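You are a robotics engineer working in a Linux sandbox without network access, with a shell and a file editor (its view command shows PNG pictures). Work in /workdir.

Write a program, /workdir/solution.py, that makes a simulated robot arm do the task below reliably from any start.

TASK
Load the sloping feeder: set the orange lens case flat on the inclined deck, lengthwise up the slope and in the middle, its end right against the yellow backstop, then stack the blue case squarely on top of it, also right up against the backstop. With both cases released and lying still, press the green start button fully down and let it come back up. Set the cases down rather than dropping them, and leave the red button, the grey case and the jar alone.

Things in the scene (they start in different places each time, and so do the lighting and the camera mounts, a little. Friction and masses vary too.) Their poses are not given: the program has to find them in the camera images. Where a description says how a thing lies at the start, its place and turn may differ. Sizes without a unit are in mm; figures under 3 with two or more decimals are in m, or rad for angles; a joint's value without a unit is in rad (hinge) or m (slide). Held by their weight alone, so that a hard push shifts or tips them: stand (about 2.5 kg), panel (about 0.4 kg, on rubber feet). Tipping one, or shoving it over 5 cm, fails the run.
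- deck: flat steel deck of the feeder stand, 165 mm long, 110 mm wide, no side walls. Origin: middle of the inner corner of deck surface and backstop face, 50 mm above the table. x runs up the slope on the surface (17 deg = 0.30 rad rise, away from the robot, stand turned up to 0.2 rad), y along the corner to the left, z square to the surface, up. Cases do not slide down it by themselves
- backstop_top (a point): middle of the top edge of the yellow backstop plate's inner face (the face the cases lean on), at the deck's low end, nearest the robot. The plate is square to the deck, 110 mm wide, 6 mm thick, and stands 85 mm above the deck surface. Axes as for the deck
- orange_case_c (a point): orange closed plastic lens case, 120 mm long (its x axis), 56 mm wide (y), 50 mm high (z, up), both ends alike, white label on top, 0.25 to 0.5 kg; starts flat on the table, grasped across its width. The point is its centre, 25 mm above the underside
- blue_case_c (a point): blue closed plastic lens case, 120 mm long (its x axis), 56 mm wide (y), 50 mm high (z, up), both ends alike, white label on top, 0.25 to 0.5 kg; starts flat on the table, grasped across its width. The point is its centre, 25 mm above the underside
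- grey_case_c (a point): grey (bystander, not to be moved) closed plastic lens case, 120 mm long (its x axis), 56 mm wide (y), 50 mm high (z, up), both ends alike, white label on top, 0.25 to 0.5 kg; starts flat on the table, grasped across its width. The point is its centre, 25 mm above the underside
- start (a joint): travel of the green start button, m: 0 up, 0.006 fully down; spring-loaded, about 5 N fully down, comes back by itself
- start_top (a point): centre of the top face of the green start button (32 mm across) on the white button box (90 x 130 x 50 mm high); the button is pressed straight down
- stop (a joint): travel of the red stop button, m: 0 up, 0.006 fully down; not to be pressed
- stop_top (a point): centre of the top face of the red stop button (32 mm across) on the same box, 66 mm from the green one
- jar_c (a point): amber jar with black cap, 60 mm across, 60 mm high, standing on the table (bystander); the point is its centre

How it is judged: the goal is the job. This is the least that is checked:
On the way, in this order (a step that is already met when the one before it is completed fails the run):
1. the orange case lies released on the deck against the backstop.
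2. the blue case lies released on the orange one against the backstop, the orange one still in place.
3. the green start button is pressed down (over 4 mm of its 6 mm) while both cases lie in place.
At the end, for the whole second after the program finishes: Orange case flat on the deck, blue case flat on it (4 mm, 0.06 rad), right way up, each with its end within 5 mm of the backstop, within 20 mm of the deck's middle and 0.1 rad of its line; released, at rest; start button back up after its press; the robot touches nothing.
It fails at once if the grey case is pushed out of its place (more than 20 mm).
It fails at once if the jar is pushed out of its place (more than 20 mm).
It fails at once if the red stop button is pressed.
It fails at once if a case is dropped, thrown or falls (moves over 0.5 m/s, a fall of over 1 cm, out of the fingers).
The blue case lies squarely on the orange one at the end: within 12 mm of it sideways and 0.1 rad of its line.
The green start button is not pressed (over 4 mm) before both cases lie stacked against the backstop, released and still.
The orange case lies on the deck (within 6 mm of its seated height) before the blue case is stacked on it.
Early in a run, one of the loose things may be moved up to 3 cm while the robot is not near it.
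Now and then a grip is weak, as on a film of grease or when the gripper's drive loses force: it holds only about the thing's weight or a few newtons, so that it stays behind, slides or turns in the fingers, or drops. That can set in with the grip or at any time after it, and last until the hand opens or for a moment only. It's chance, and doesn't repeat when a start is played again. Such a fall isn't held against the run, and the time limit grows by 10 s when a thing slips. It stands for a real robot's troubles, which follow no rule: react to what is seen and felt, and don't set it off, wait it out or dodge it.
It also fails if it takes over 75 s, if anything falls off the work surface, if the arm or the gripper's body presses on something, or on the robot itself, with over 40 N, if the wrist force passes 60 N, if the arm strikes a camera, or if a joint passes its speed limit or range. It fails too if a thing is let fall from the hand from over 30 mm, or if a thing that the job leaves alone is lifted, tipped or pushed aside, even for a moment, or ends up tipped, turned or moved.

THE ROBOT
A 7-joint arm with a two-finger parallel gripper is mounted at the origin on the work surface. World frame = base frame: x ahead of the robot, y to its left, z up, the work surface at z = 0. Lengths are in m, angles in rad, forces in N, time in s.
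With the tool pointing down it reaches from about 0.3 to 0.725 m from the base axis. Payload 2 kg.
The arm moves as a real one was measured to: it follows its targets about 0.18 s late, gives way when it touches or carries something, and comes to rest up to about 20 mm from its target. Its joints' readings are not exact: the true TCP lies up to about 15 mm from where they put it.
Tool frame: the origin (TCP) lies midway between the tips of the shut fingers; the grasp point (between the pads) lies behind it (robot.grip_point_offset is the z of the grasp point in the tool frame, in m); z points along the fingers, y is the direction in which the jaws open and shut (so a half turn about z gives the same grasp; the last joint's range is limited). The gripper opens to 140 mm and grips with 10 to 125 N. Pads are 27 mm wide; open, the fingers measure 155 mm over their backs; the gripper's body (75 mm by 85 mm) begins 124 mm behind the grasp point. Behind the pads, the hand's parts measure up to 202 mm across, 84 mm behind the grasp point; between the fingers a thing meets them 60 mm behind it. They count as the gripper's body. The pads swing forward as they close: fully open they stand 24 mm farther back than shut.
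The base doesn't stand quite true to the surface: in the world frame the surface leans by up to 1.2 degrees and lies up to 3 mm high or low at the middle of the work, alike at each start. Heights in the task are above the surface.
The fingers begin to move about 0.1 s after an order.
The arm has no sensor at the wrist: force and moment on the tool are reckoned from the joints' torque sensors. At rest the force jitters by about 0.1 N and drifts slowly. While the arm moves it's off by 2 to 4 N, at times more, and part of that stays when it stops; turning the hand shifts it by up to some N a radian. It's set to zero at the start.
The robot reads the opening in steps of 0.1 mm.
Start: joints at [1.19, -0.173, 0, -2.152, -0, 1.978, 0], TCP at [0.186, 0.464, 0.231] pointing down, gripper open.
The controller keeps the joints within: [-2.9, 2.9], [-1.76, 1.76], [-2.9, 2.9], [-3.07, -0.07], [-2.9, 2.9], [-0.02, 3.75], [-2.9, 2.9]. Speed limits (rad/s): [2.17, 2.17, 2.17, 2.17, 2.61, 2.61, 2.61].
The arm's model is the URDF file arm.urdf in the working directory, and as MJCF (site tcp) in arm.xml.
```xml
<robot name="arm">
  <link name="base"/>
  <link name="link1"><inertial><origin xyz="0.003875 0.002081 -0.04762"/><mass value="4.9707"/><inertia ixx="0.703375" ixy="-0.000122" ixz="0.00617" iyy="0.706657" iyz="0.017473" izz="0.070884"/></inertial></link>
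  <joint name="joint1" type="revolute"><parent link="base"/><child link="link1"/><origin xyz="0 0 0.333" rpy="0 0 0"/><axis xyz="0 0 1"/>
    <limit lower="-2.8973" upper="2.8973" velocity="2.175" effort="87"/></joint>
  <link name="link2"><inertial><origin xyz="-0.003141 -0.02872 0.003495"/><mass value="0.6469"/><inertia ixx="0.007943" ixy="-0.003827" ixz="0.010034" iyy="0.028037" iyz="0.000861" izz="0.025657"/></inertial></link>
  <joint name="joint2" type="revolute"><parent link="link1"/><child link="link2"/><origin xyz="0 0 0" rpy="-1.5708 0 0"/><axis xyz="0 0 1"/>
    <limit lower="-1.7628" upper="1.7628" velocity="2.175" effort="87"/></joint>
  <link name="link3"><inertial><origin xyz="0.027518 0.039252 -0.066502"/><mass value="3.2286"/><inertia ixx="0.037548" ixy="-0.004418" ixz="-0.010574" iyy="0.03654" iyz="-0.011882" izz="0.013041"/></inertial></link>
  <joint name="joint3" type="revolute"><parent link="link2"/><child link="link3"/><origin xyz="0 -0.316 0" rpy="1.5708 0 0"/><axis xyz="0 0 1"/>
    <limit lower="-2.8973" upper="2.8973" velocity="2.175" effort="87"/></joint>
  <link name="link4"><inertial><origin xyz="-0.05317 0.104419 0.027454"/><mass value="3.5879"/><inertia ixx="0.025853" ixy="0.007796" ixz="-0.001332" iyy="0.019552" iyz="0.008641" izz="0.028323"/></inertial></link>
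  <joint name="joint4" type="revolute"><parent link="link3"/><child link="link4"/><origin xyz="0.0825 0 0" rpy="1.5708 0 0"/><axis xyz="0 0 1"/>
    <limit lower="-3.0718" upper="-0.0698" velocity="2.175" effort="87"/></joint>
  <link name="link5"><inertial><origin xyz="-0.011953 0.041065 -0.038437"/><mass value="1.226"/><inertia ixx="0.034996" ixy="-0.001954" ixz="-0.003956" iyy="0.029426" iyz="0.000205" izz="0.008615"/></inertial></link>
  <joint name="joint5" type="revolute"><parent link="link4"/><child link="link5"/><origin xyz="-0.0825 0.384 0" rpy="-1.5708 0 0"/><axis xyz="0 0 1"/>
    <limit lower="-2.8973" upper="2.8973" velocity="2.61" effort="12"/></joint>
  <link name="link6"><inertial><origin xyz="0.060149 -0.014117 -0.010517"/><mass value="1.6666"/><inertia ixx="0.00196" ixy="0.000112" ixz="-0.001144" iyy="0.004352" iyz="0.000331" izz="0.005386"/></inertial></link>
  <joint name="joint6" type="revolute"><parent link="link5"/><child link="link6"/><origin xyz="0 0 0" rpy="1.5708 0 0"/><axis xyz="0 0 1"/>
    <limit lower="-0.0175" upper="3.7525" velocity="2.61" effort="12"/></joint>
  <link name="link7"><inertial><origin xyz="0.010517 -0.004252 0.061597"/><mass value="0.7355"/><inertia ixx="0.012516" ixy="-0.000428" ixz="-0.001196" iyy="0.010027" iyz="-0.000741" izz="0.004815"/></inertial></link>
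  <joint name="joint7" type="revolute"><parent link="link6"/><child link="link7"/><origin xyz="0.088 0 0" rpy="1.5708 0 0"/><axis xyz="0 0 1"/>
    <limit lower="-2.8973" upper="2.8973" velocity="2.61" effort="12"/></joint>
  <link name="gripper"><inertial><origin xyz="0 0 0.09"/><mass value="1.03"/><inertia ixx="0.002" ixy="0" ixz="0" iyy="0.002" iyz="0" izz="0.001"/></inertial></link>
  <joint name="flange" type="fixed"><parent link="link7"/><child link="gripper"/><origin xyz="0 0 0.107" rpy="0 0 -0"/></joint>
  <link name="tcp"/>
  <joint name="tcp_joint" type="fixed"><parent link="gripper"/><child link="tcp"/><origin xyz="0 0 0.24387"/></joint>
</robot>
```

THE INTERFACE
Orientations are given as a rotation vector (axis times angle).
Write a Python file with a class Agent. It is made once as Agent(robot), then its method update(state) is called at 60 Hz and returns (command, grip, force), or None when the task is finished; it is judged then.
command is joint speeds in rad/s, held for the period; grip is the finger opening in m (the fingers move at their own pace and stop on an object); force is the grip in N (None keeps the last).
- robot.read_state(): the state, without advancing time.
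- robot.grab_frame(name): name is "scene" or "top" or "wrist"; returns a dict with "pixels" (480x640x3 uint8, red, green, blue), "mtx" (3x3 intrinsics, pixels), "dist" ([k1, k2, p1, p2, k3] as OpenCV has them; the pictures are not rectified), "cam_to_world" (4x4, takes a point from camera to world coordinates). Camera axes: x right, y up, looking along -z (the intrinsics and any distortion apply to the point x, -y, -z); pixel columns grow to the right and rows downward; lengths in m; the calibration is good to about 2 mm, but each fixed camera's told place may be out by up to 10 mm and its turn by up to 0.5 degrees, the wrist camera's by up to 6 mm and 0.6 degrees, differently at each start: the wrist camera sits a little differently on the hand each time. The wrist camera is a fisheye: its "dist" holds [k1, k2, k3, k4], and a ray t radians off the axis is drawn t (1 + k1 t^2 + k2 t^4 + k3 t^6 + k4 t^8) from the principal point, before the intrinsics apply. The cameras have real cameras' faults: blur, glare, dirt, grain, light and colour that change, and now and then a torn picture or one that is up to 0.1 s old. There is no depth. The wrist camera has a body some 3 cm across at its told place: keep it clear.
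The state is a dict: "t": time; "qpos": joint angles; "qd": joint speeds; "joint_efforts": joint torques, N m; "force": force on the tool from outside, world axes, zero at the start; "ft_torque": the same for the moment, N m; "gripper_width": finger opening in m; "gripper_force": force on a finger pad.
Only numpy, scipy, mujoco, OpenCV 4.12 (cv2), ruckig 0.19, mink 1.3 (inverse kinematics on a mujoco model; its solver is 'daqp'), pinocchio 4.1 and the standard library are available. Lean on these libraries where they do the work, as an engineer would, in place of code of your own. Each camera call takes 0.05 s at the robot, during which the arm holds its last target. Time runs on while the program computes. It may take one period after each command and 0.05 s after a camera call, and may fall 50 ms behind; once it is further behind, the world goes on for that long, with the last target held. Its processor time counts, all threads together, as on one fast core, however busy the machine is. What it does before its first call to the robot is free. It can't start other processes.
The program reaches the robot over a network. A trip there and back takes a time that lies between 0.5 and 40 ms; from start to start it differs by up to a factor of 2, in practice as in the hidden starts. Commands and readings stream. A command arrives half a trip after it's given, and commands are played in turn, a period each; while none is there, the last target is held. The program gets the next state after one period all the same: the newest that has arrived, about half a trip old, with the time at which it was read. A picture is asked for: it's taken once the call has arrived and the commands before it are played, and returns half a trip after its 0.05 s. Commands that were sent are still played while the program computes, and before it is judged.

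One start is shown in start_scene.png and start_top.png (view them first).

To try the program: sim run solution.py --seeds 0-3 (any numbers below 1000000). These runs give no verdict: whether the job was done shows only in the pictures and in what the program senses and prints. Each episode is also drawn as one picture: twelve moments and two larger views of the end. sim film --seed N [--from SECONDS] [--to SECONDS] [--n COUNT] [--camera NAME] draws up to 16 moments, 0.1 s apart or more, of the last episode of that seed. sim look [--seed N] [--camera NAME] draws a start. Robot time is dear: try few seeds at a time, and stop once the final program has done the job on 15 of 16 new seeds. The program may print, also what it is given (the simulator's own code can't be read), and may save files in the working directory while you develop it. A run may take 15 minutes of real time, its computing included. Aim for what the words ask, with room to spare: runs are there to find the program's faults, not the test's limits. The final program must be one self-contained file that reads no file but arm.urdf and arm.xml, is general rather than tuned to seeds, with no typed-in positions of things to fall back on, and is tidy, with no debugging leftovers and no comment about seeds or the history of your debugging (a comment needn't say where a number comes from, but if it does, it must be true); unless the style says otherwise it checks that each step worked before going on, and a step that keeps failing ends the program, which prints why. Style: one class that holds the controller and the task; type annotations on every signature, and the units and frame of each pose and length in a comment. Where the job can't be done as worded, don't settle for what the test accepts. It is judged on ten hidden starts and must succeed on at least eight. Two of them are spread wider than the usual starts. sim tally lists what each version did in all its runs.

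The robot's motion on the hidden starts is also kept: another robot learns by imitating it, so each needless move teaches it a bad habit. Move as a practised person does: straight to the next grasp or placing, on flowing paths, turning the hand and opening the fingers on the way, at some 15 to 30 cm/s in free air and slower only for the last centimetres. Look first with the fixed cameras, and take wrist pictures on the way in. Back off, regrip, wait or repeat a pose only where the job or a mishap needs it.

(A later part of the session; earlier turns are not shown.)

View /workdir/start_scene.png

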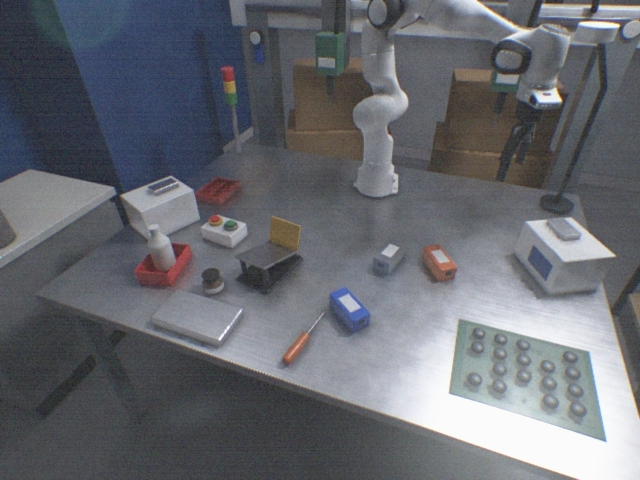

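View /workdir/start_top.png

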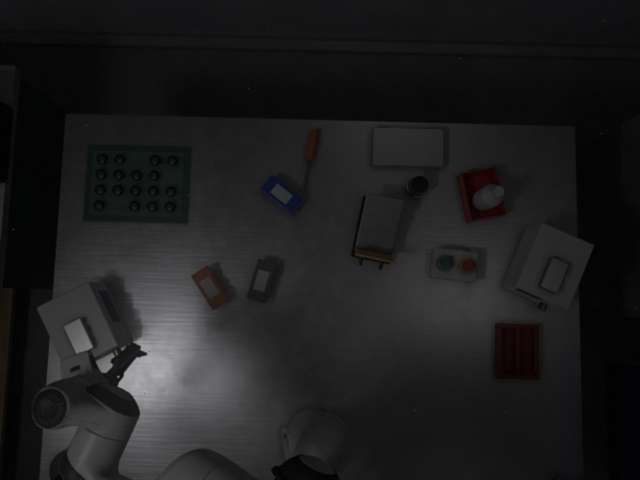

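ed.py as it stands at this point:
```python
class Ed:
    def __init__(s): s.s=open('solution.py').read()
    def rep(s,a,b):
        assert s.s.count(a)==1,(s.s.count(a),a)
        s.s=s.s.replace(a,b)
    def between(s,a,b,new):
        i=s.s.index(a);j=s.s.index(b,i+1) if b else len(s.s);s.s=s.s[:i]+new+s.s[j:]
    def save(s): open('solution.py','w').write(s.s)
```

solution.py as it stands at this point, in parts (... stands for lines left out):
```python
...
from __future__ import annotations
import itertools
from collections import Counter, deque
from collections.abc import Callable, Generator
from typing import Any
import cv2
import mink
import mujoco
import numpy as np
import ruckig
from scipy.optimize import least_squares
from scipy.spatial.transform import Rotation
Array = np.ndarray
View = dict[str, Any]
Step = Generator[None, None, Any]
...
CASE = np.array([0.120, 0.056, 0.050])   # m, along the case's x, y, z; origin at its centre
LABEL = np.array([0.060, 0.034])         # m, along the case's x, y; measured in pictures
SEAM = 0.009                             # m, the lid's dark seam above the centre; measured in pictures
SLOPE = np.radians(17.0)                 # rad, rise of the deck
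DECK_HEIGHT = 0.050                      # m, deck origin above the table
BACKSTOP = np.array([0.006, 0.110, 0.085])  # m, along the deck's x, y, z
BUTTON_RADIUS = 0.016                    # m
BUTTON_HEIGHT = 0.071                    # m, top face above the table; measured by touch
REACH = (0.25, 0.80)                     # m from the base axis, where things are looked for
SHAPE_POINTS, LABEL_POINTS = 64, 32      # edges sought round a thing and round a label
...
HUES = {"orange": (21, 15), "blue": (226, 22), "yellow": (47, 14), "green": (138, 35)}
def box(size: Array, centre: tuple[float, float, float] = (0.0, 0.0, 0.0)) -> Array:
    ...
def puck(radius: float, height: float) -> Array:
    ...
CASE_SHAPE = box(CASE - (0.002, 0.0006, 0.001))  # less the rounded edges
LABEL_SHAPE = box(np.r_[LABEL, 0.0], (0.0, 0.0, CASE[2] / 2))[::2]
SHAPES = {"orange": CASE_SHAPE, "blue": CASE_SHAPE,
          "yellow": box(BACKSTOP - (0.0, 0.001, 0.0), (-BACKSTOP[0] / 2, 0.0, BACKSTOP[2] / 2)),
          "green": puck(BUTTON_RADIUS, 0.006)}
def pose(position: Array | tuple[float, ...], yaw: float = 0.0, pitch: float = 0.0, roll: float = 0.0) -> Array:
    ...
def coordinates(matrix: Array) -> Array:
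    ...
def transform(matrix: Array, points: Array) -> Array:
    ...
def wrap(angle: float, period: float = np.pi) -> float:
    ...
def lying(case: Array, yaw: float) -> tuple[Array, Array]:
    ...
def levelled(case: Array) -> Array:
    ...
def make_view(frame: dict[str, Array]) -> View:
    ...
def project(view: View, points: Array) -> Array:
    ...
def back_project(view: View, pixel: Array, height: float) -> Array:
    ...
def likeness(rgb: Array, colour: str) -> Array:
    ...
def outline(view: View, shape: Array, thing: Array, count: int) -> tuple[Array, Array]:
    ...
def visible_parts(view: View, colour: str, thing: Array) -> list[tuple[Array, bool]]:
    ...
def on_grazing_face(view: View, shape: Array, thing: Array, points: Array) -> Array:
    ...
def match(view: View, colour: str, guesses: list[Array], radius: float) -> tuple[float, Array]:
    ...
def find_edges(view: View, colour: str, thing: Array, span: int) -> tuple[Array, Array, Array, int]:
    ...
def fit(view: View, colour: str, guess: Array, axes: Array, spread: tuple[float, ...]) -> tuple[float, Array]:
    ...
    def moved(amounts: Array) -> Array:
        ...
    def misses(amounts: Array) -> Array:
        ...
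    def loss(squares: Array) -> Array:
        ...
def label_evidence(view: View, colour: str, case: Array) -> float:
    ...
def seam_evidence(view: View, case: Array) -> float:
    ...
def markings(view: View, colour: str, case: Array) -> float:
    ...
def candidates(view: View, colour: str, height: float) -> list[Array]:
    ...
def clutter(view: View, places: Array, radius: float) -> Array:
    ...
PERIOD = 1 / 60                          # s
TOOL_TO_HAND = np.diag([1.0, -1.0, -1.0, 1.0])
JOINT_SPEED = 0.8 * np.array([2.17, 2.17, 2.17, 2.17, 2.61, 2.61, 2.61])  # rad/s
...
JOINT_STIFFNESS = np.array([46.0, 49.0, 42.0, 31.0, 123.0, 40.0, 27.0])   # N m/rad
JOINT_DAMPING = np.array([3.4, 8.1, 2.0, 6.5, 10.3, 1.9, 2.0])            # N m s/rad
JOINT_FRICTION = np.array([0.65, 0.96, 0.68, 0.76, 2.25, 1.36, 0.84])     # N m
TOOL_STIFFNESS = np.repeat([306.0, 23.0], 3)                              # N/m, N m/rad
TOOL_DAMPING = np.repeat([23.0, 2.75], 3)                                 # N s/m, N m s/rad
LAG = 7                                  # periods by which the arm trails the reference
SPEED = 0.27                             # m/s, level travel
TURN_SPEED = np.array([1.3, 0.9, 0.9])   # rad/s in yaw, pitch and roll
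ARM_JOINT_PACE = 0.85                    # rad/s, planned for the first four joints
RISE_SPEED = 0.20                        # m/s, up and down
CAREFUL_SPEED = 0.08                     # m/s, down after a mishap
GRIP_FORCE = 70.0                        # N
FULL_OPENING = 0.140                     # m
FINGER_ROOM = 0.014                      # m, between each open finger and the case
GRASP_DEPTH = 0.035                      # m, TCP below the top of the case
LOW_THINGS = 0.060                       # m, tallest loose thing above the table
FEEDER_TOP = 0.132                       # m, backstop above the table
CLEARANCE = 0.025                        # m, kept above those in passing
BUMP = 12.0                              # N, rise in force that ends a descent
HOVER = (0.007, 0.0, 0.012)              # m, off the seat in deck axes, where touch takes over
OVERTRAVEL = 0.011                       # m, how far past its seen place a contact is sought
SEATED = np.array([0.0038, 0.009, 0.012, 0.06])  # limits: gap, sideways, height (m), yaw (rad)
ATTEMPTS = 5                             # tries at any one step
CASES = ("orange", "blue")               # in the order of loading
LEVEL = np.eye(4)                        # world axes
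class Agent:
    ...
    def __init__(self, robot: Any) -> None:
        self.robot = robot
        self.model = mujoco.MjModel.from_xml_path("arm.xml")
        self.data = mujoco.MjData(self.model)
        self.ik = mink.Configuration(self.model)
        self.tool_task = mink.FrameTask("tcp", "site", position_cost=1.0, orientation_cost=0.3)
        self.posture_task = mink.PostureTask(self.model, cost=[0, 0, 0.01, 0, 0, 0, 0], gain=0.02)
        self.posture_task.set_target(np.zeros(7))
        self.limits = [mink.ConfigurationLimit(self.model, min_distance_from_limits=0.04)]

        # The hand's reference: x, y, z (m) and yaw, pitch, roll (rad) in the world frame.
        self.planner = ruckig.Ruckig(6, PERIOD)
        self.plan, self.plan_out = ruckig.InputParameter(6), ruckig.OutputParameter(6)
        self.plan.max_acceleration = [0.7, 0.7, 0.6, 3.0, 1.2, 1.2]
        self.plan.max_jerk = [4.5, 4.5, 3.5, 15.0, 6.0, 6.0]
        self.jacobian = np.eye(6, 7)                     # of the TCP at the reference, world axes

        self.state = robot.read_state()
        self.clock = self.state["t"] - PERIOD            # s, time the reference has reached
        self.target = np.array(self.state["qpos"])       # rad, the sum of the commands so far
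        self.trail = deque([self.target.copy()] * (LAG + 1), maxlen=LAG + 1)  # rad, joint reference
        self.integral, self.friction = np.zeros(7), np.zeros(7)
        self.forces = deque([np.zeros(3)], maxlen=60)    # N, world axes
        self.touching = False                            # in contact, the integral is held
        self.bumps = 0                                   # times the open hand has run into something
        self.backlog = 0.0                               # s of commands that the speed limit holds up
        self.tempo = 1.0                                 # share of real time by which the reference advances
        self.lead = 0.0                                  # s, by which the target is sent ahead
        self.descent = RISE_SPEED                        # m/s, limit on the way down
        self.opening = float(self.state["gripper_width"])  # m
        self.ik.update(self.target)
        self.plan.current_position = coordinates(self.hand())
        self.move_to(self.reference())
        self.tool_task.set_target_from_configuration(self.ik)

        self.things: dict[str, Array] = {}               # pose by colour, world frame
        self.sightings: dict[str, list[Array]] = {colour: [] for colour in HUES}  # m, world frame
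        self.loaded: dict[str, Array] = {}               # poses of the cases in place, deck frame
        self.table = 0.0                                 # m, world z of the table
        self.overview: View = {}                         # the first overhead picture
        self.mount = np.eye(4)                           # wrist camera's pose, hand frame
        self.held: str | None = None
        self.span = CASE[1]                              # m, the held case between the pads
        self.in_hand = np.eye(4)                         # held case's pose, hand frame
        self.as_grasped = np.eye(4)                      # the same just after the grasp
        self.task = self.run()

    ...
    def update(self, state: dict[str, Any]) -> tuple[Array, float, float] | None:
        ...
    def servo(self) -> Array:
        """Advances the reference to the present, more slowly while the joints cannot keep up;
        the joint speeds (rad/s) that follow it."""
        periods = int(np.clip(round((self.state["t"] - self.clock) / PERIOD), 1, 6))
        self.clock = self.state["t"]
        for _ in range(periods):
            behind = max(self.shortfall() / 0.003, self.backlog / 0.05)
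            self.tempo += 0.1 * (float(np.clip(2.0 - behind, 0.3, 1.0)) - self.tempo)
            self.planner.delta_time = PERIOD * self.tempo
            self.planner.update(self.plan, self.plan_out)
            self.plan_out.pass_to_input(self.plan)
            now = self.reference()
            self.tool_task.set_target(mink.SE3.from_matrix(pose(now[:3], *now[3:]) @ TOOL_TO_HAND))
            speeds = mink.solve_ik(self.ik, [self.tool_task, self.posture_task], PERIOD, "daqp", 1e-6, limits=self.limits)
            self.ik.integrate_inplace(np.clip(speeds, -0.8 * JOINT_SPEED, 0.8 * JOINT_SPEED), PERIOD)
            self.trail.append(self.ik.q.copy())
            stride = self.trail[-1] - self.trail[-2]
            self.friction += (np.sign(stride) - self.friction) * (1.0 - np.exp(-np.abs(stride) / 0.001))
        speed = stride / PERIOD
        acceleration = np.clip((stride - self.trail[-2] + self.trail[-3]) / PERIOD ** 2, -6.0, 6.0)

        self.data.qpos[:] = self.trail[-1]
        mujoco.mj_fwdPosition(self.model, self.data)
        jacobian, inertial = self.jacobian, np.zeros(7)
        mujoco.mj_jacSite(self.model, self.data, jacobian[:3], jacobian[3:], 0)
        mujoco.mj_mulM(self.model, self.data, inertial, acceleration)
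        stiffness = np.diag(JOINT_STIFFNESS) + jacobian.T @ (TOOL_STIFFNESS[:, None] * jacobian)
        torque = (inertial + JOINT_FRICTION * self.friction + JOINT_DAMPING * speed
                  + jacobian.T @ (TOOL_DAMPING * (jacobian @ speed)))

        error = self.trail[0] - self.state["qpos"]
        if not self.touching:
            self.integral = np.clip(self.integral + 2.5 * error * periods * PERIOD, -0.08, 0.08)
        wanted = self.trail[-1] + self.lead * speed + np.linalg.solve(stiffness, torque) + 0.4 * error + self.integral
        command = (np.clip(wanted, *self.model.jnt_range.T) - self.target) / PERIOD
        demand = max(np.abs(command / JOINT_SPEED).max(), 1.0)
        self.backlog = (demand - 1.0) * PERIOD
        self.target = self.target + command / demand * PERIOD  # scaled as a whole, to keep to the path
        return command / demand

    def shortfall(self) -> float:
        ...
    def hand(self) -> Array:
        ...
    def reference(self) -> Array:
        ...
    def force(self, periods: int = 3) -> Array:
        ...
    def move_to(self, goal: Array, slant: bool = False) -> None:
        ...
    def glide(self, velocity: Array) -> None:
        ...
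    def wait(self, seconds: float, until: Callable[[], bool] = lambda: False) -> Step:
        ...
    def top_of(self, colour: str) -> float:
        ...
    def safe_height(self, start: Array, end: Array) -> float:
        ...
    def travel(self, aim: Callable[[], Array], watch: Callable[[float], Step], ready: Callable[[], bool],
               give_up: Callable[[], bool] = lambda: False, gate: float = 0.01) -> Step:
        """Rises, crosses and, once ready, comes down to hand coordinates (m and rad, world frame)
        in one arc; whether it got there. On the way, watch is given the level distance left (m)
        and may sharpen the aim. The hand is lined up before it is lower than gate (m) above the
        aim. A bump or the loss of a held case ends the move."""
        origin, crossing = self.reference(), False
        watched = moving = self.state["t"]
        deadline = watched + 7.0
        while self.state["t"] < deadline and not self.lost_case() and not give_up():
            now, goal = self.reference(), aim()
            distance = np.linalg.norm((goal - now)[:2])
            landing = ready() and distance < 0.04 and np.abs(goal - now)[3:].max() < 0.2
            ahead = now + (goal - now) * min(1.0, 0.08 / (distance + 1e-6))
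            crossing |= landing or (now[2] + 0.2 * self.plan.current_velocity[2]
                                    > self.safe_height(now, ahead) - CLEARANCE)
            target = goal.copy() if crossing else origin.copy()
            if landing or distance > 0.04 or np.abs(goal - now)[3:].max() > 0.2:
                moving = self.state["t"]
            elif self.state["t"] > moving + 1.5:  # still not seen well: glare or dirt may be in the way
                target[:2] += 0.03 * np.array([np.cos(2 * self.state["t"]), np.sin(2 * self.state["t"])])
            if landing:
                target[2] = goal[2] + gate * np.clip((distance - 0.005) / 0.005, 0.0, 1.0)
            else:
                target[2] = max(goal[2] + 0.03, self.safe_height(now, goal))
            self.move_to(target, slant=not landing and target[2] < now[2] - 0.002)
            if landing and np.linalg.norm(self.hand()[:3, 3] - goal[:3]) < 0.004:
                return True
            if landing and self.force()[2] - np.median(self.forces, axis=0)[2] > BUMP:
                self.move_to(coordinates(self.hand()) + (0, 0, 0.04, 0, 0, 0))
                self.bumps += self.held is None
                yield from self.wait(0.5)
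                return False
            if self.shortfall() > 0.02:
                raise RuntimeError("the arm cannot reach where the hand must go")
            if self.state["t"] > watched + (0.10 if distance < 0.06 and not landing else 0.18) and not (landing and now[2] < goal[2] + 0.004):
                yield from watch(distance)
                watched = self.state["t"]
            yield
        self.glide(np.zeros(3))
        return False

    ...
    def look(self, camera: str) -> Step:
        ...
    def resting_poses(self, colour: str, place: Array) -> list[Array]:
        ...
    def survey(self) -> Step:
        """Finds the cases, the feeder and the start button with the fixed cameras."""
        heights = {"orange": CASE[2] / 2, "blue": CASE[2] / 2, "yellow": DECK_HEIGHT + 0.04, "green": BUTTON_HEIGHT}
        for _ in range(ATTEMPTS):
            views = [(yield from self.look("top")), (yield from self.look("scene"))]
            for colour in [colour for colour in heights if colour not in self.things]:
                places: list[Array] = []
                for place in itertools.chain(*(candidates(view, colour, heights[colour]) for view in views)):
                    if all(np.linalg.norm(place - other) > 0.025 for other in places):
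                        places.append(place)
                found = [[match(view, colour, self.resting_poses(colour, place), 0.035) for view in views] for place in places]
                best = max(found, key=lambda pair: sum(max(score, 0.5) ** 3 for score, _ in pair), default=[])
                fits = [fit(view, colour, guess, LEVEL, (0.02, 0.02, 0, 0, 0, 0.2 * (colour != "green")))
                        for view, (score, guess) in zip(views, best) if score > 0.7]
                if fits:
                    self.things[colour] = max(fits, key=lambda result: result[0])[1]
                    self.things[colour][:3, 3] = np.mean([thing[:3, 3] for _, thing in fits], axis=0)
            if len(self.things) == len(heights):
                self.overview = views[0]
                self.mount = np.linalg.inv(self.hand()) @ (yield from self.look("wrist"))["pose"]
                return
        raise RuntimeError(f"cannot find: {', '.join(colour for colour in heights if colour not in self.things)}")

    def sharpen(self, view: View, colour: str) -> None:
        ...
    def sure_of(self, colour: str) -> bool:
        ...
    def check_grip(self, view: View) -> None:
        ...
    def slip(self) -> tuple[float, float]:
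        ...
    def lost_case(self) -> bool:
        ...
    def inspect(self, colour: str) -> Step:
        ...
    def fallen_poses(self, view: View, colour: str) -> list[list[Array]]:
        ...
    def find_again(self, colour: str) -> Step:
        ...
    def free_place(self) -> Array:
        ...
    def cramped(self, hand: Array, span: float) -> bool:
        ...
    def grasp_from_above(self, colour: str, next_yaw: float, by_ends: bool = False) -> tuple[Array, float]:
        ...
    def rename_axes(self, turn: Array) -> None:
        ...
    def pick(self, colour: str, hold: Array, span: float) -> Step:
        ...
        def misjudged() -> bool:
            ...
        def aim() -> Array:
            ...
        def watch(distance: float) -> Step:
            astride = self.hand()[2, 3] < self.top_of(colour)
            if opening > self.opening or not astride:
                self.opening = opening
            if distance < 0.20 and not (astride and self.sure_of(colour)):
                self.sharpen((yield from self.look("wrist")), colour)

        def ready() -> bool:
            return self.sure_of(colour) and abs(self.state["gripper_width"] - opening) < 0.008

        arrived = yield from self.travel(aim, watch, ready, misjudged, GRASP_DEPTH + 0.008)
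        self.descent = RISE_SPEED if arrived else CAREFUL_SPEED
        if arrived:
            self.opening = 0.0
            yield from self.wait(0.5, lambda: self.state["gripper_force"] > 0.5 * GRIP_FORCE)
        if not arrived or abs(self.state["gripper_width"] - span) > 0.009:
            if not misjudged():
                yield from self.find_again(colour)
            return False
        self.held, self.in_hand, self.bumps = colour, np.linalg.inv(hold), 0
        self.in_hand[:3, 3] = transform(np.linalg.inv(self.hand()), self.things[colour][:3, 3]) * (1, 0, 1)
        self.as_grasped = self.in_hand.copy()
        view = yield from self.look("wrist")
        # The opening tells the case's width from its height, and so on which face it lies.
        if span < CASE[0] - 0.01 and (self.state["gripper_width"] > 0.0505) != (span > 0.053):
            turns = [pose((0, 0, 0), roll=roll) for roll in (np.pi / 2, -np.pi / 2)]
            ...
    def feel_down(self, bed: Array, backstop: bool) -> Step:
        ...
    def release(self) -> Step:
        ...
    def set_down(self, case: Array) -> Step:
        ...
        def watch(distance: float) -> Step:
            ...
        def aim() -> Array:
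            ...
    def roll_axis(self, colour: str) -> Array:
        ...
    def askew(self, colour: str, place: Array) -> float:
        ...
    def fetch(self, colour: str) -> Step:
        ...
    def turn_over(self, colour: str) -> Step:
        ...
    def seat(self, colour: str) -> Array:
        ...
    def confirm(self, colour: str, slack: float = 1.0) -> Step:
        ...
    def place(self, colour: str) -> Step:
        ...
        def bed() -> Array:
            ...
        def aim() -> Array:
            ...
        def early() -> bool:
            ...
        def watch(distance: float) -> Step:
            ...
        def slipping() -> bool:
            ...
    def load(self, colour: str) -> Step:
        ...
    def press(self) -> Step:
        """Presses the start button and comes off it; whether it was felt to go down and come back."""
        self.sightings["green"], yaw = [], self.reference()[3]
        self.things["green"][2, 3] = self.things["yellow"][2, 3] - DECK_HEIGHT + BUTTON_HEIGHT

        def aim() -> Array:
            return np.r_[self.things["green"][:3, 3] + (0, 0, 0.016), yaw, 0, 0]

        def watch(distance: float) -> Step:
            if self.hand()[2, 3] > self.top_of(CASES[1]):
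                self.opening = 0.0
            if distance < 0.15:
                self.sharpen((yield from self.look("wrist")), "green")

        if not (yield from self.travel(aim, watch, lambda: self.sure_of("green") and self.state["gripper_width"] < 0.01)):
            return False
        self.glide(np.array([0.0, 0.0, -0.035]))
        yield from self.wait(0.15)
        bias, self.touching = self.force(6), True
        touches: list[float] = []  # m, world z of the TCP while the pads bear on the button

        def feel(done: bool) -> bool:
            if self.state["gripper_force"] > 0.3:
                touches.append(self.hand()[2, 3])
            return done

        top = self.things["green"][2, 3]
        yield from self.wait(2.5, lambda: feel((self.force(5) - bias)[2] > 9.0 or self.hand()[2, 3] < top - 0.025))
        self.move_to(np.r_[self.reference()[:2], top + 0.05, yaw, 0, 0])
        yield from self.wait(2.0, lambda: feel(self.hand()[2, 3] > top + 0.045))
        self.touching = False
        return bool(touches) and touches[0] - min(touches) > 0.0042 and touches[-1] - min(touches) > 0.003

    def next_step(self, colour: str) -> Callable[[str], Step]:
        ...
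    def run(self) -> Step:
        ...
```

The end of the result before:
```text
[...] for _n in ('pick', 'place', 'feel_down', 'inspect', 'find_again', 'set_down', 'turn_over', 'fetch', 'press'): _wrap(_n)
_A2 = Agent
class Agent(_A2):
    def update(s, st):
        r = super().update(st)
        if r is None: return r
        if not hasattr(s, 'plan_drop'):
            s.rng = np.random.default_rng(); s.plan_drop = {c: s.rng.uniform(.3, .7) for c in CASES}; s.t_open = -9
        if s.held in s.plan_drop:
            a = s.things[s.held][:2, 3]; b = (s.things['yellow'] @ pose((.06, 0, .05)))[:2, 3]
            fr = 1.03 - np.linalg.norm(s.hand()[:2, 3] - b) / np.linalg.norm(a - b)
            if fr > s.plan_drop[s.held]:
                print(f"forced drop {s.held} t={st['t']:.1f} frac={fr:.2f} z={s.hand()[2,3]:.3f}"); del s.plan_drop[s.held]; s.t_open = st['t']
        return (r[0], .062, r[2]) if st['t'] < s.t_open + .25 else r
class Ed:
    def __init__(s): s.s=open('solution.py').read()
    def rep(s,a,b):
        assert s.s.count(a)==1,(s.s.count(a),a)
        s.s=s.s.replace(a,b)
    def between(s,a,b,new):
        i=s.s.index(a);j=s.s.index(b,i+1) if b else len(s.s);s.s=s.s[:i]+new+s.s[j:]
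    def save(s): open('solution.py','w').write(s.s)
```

```bash
cd /workdir && cp solution.py sol_pre_tidy.bak && python - <<'E'
from ed import Ed
e=Ed()
e.rep("        self.integral, self.friction = np.zeros(7), np.zeros(7)\n","        self.integral = np.zeros(7)                      # rad, added to the joint targets\n        self.friction = np.zeros(7)                      # share of each joint's friction, -1 to 1\n")
e.rep("""            speeds = mink.solve_ik(self.ik, [self.tool_task, self.posture_task], PERIOD, "daqp", 1e-6, limits=self.limits)
""","""            speeds = mink.solve_ik(self.ik, [self.tool_task, self.posture_task], PERIOD, "daqp", 1e-6,
                                   limits=self.limits)
""")
e.rep("""            landing = ready() and distance < 0.04 and np.abs(goal - now)[3:].max() < 0.2
""","""            overhead = distance < 0.04 and np.abs(goal - now)[3:].max() < 0.2
            landing = overhead and ready()
""")
e.rep("if landing or distance > 0.04 or np.abs(goal - now)[3:].max() > 0.2:","if landing or not overhead:")
e.rep("""            if self.state["t"] > watched + (0.10 if distance < 0.06 and not landing else 0.18) and not (landing and now[2] < goal[2] + 0.004):
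""","""            interval = 0.10 if distance < 0.06 and not landing else 0.18  # s between pictures
            if self.state["t"] > watched + interval and not (landing and now[2] < goal[2] + 0.004):
""")
e.rep("""                found = [[match(view, colour, self.resting_poses(colour, place), 0.035) for view in views] for place in places]
""","""                found = [[match(view, colour, self.resting_poses(colour, place), 0.035) for view in views]
                         for place in places]
""")
e.between("""        if not (yield from self.travel(aim, watch, lambda: self.sure_of("green")""","""        top = self.things["green"][2, 3]""",
'''        def ready() -> bool:
            return self.sure_of("green") and self.state["gripper_width"] < 0.01

        def feel(done: bool) -> bool:
            if self.state["gripper_force"] > 0.3:
                touches.append(self.hand()[2, 3])
            return done

        if not (yield from self.travel(aim, watch, ready)):
            return False
        self.glide(np.array([0.0, 0.0, -0.035]))
        yield from self.wait(0.15, lambda: feel(False))
        bias, self.touching = self.force(6), True
''')
e.rep("""        self.things["green"][2, 3] = self.things["yellow"][2, 3] - DECK_HEIGHT + BUTTON_HEIGHT
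""","""        self.things["green"][2, 3] = self.things["yellow"][2, 3] - DECK_HEIGHT + BUTTON_HEIGHT
        touches: list[float] = []  # m, world z of the TCP while the pads bear on the button
""")
e.save()
E
awk 'length>120{print FILENAME": "FNR": "length}' solution.py; sed -n 254,304p solution.py; sed -n '/def press/,/def next_step/p' solution.py
```

```text
    def loss(squares: Array) -> Array:
        """Forgiving of stray edges (Cauchy), but plainly quadratic in the move from the guess."""
        values = np.array([np.log1p(squares), 1.0 / (1.0 + squares), np.zeros_like(squares)])
        values[0, -len(free):], values[1, -len(free):] = squares[-len(free):], 1.0
        return values

    amounts = np.zeros(len(free))
    for span, tolerance in ((8, 2.0), (4, 1.0), (3, 0.7)) if view["fisheye"] else ((3, 1.0), (2, 0.7)):
        points, pixels, normals, tried = find_edges(view, colour, moved(amounts), span)
        if len(points) < 12:
            return 0.0, guess
        result = least_squares(misses, amounts, loss=loss, f_scale=tolerance, max_nfev=5, ftol=1e-2)
        amounts = result.x
    return float(np.sum(np.abs(result.fun[:len(points)]) < 1.2) / tried), moved(amounts)


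def label_evidence(view: View, colour: str, case: Array) -> float:
    """Positive if the label's outline is found where a case's pose puts it, negative if that
    face is in plain view and bare, and 0 if the picture cannot tell."""
    points, pixels, normals, _ = find_edges(view, colour, case, 3)
    close = np.abs(((project(view, transform(case, points)) - pixels) * normals).sum(axis=1)) < 1.5
    share = np.sum(close & np.all(np.abs(points[:, :2]) < LABEL / 2 + 1e-4, axis=1)) / LABEL_POINTS
    eye = transform(np.linalg.inv(case), view["pose"][:3, 3])
    return share - 0.35 if eye[2] > 0.45 * np.linalg.norm(eye) else max(share - 0.35, 0.0)


def seam_evidence(view: View, case: Array) -> float:
    """Positive if the lid's seam is found on the side that a case's pose turns to the camera,
    negative if that face is plain, and 0 if the picture cannot tell."""
    eye = transform(np.linalg.inv(case), view["pose"][:3, 3])
    if abs(eye[1]) < 0.6 * np.linalg.norm(eye):
        return 0.0
    side = np.copysign(CASE[1] / 2, eye[1])
    grid = np.array([(x, side, SEAM + z) for z in np.linspace(-0.009, 0.009, 19) for x in np.linspace(-0.04, 0.04, 9)])
    pixels = np.float32(project(view, transform(case, grid)).reshape(19, 9, 2))
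    shade = cv2.remap(view["rgb"], pixels, None, cv2.INTER_LINEAR).max(axis=2) + 1.0
    dips = 1.0 - shade[4:-4] / np.minimum(shade[:-8], shade[8:])
    return float(np.clip(5.0 * (np.median(dips.max(axis=0)) - 0.08), -0.35, 0.5))


def markings(view: View, colour: str, case: Array) -> float:
    """How well the label and the seam bear out the face on which a case's pose has it lie."""
    return label_evidence(view, colour, case) + seam_evidence(view, case)


def candidates(view: View, colour: str, height: float) -> list[Array]:
    """Places (m, world frame) within reach, at a given world z (m), of a colour's largest blobs."""
    mask = np.uint8(likeness(view["rgb"], colour) > 0.4)
    _, _, stats, centres = cv2.connectedComponentsWithStats(mask)
    places = [back_project(view, centres[i], height)
              for i in np.argsort(-stats[1:, 4])[:25] + 1 if stats[i, 4] >= 12]
    def press(self) -> Step:
        """Presses the start button and comes off it; whether it was felt to go down and come back."""
        self.sightings["green"], yaw = [], self.reference()[3]
        self.things["green"][2, 3] = self.things["yellow"][2, 3] - DECK_HEIGHT + BUTTON_HEIGHT
        touches: list[float] = []  # m, world z of the TCP while the pads bear on the button

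        def aim() -> Array:
            return np.r_[self.things["green"][:3, 3] + (0, 0, 0.016), yaw, 0, 0]

        def watch(distance: float) -> Step:
            if self.hand()[2, 3] > self.top_of(CASES[1]):
                self.opening = 0.0
            if distance < 0.15:
                self.sharpen((yield from self.look("wrist")), "green")

        def ready() -> bool:
            return self.sure_of("green") and self.state["gripper_width"] < 0.01

        def feel(done: bool) -> bool:
            if self.state["gripper_force"] > 0.3:
                touches.append(self.hand()[2, 3])
            return done

        if not (yield from self.travel(aim, watch, ready)):
            return False
        self.glide(np.array([0.0, 0.0, -0.035]))
        yield from self.wait(0.15, lambda: feel(False))
        bias, self.touching = self.force(6), True
        top = self.things["green"][2, 3]
        yield from self.wait(2.5, lambda: feel((self.force(5) - bias)[2] > 9.0 or self.hand()[2, 3] < top - 0.025))
        self.move_to(np.r_[self.reference()[:2], top + 0.05, yaw, 0, 0])
        yield from self.wait(2.0, lambda: feel(self.hand()[2, 3] > top + 0.045))
        self.touching = False
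        return bool(touches) and touches[0] - min(touches) > 0.0042 and touches[-1] - min(touches) > 0.003

    def next_step(self, colour: str) -> Callable[[str], Step]:
```

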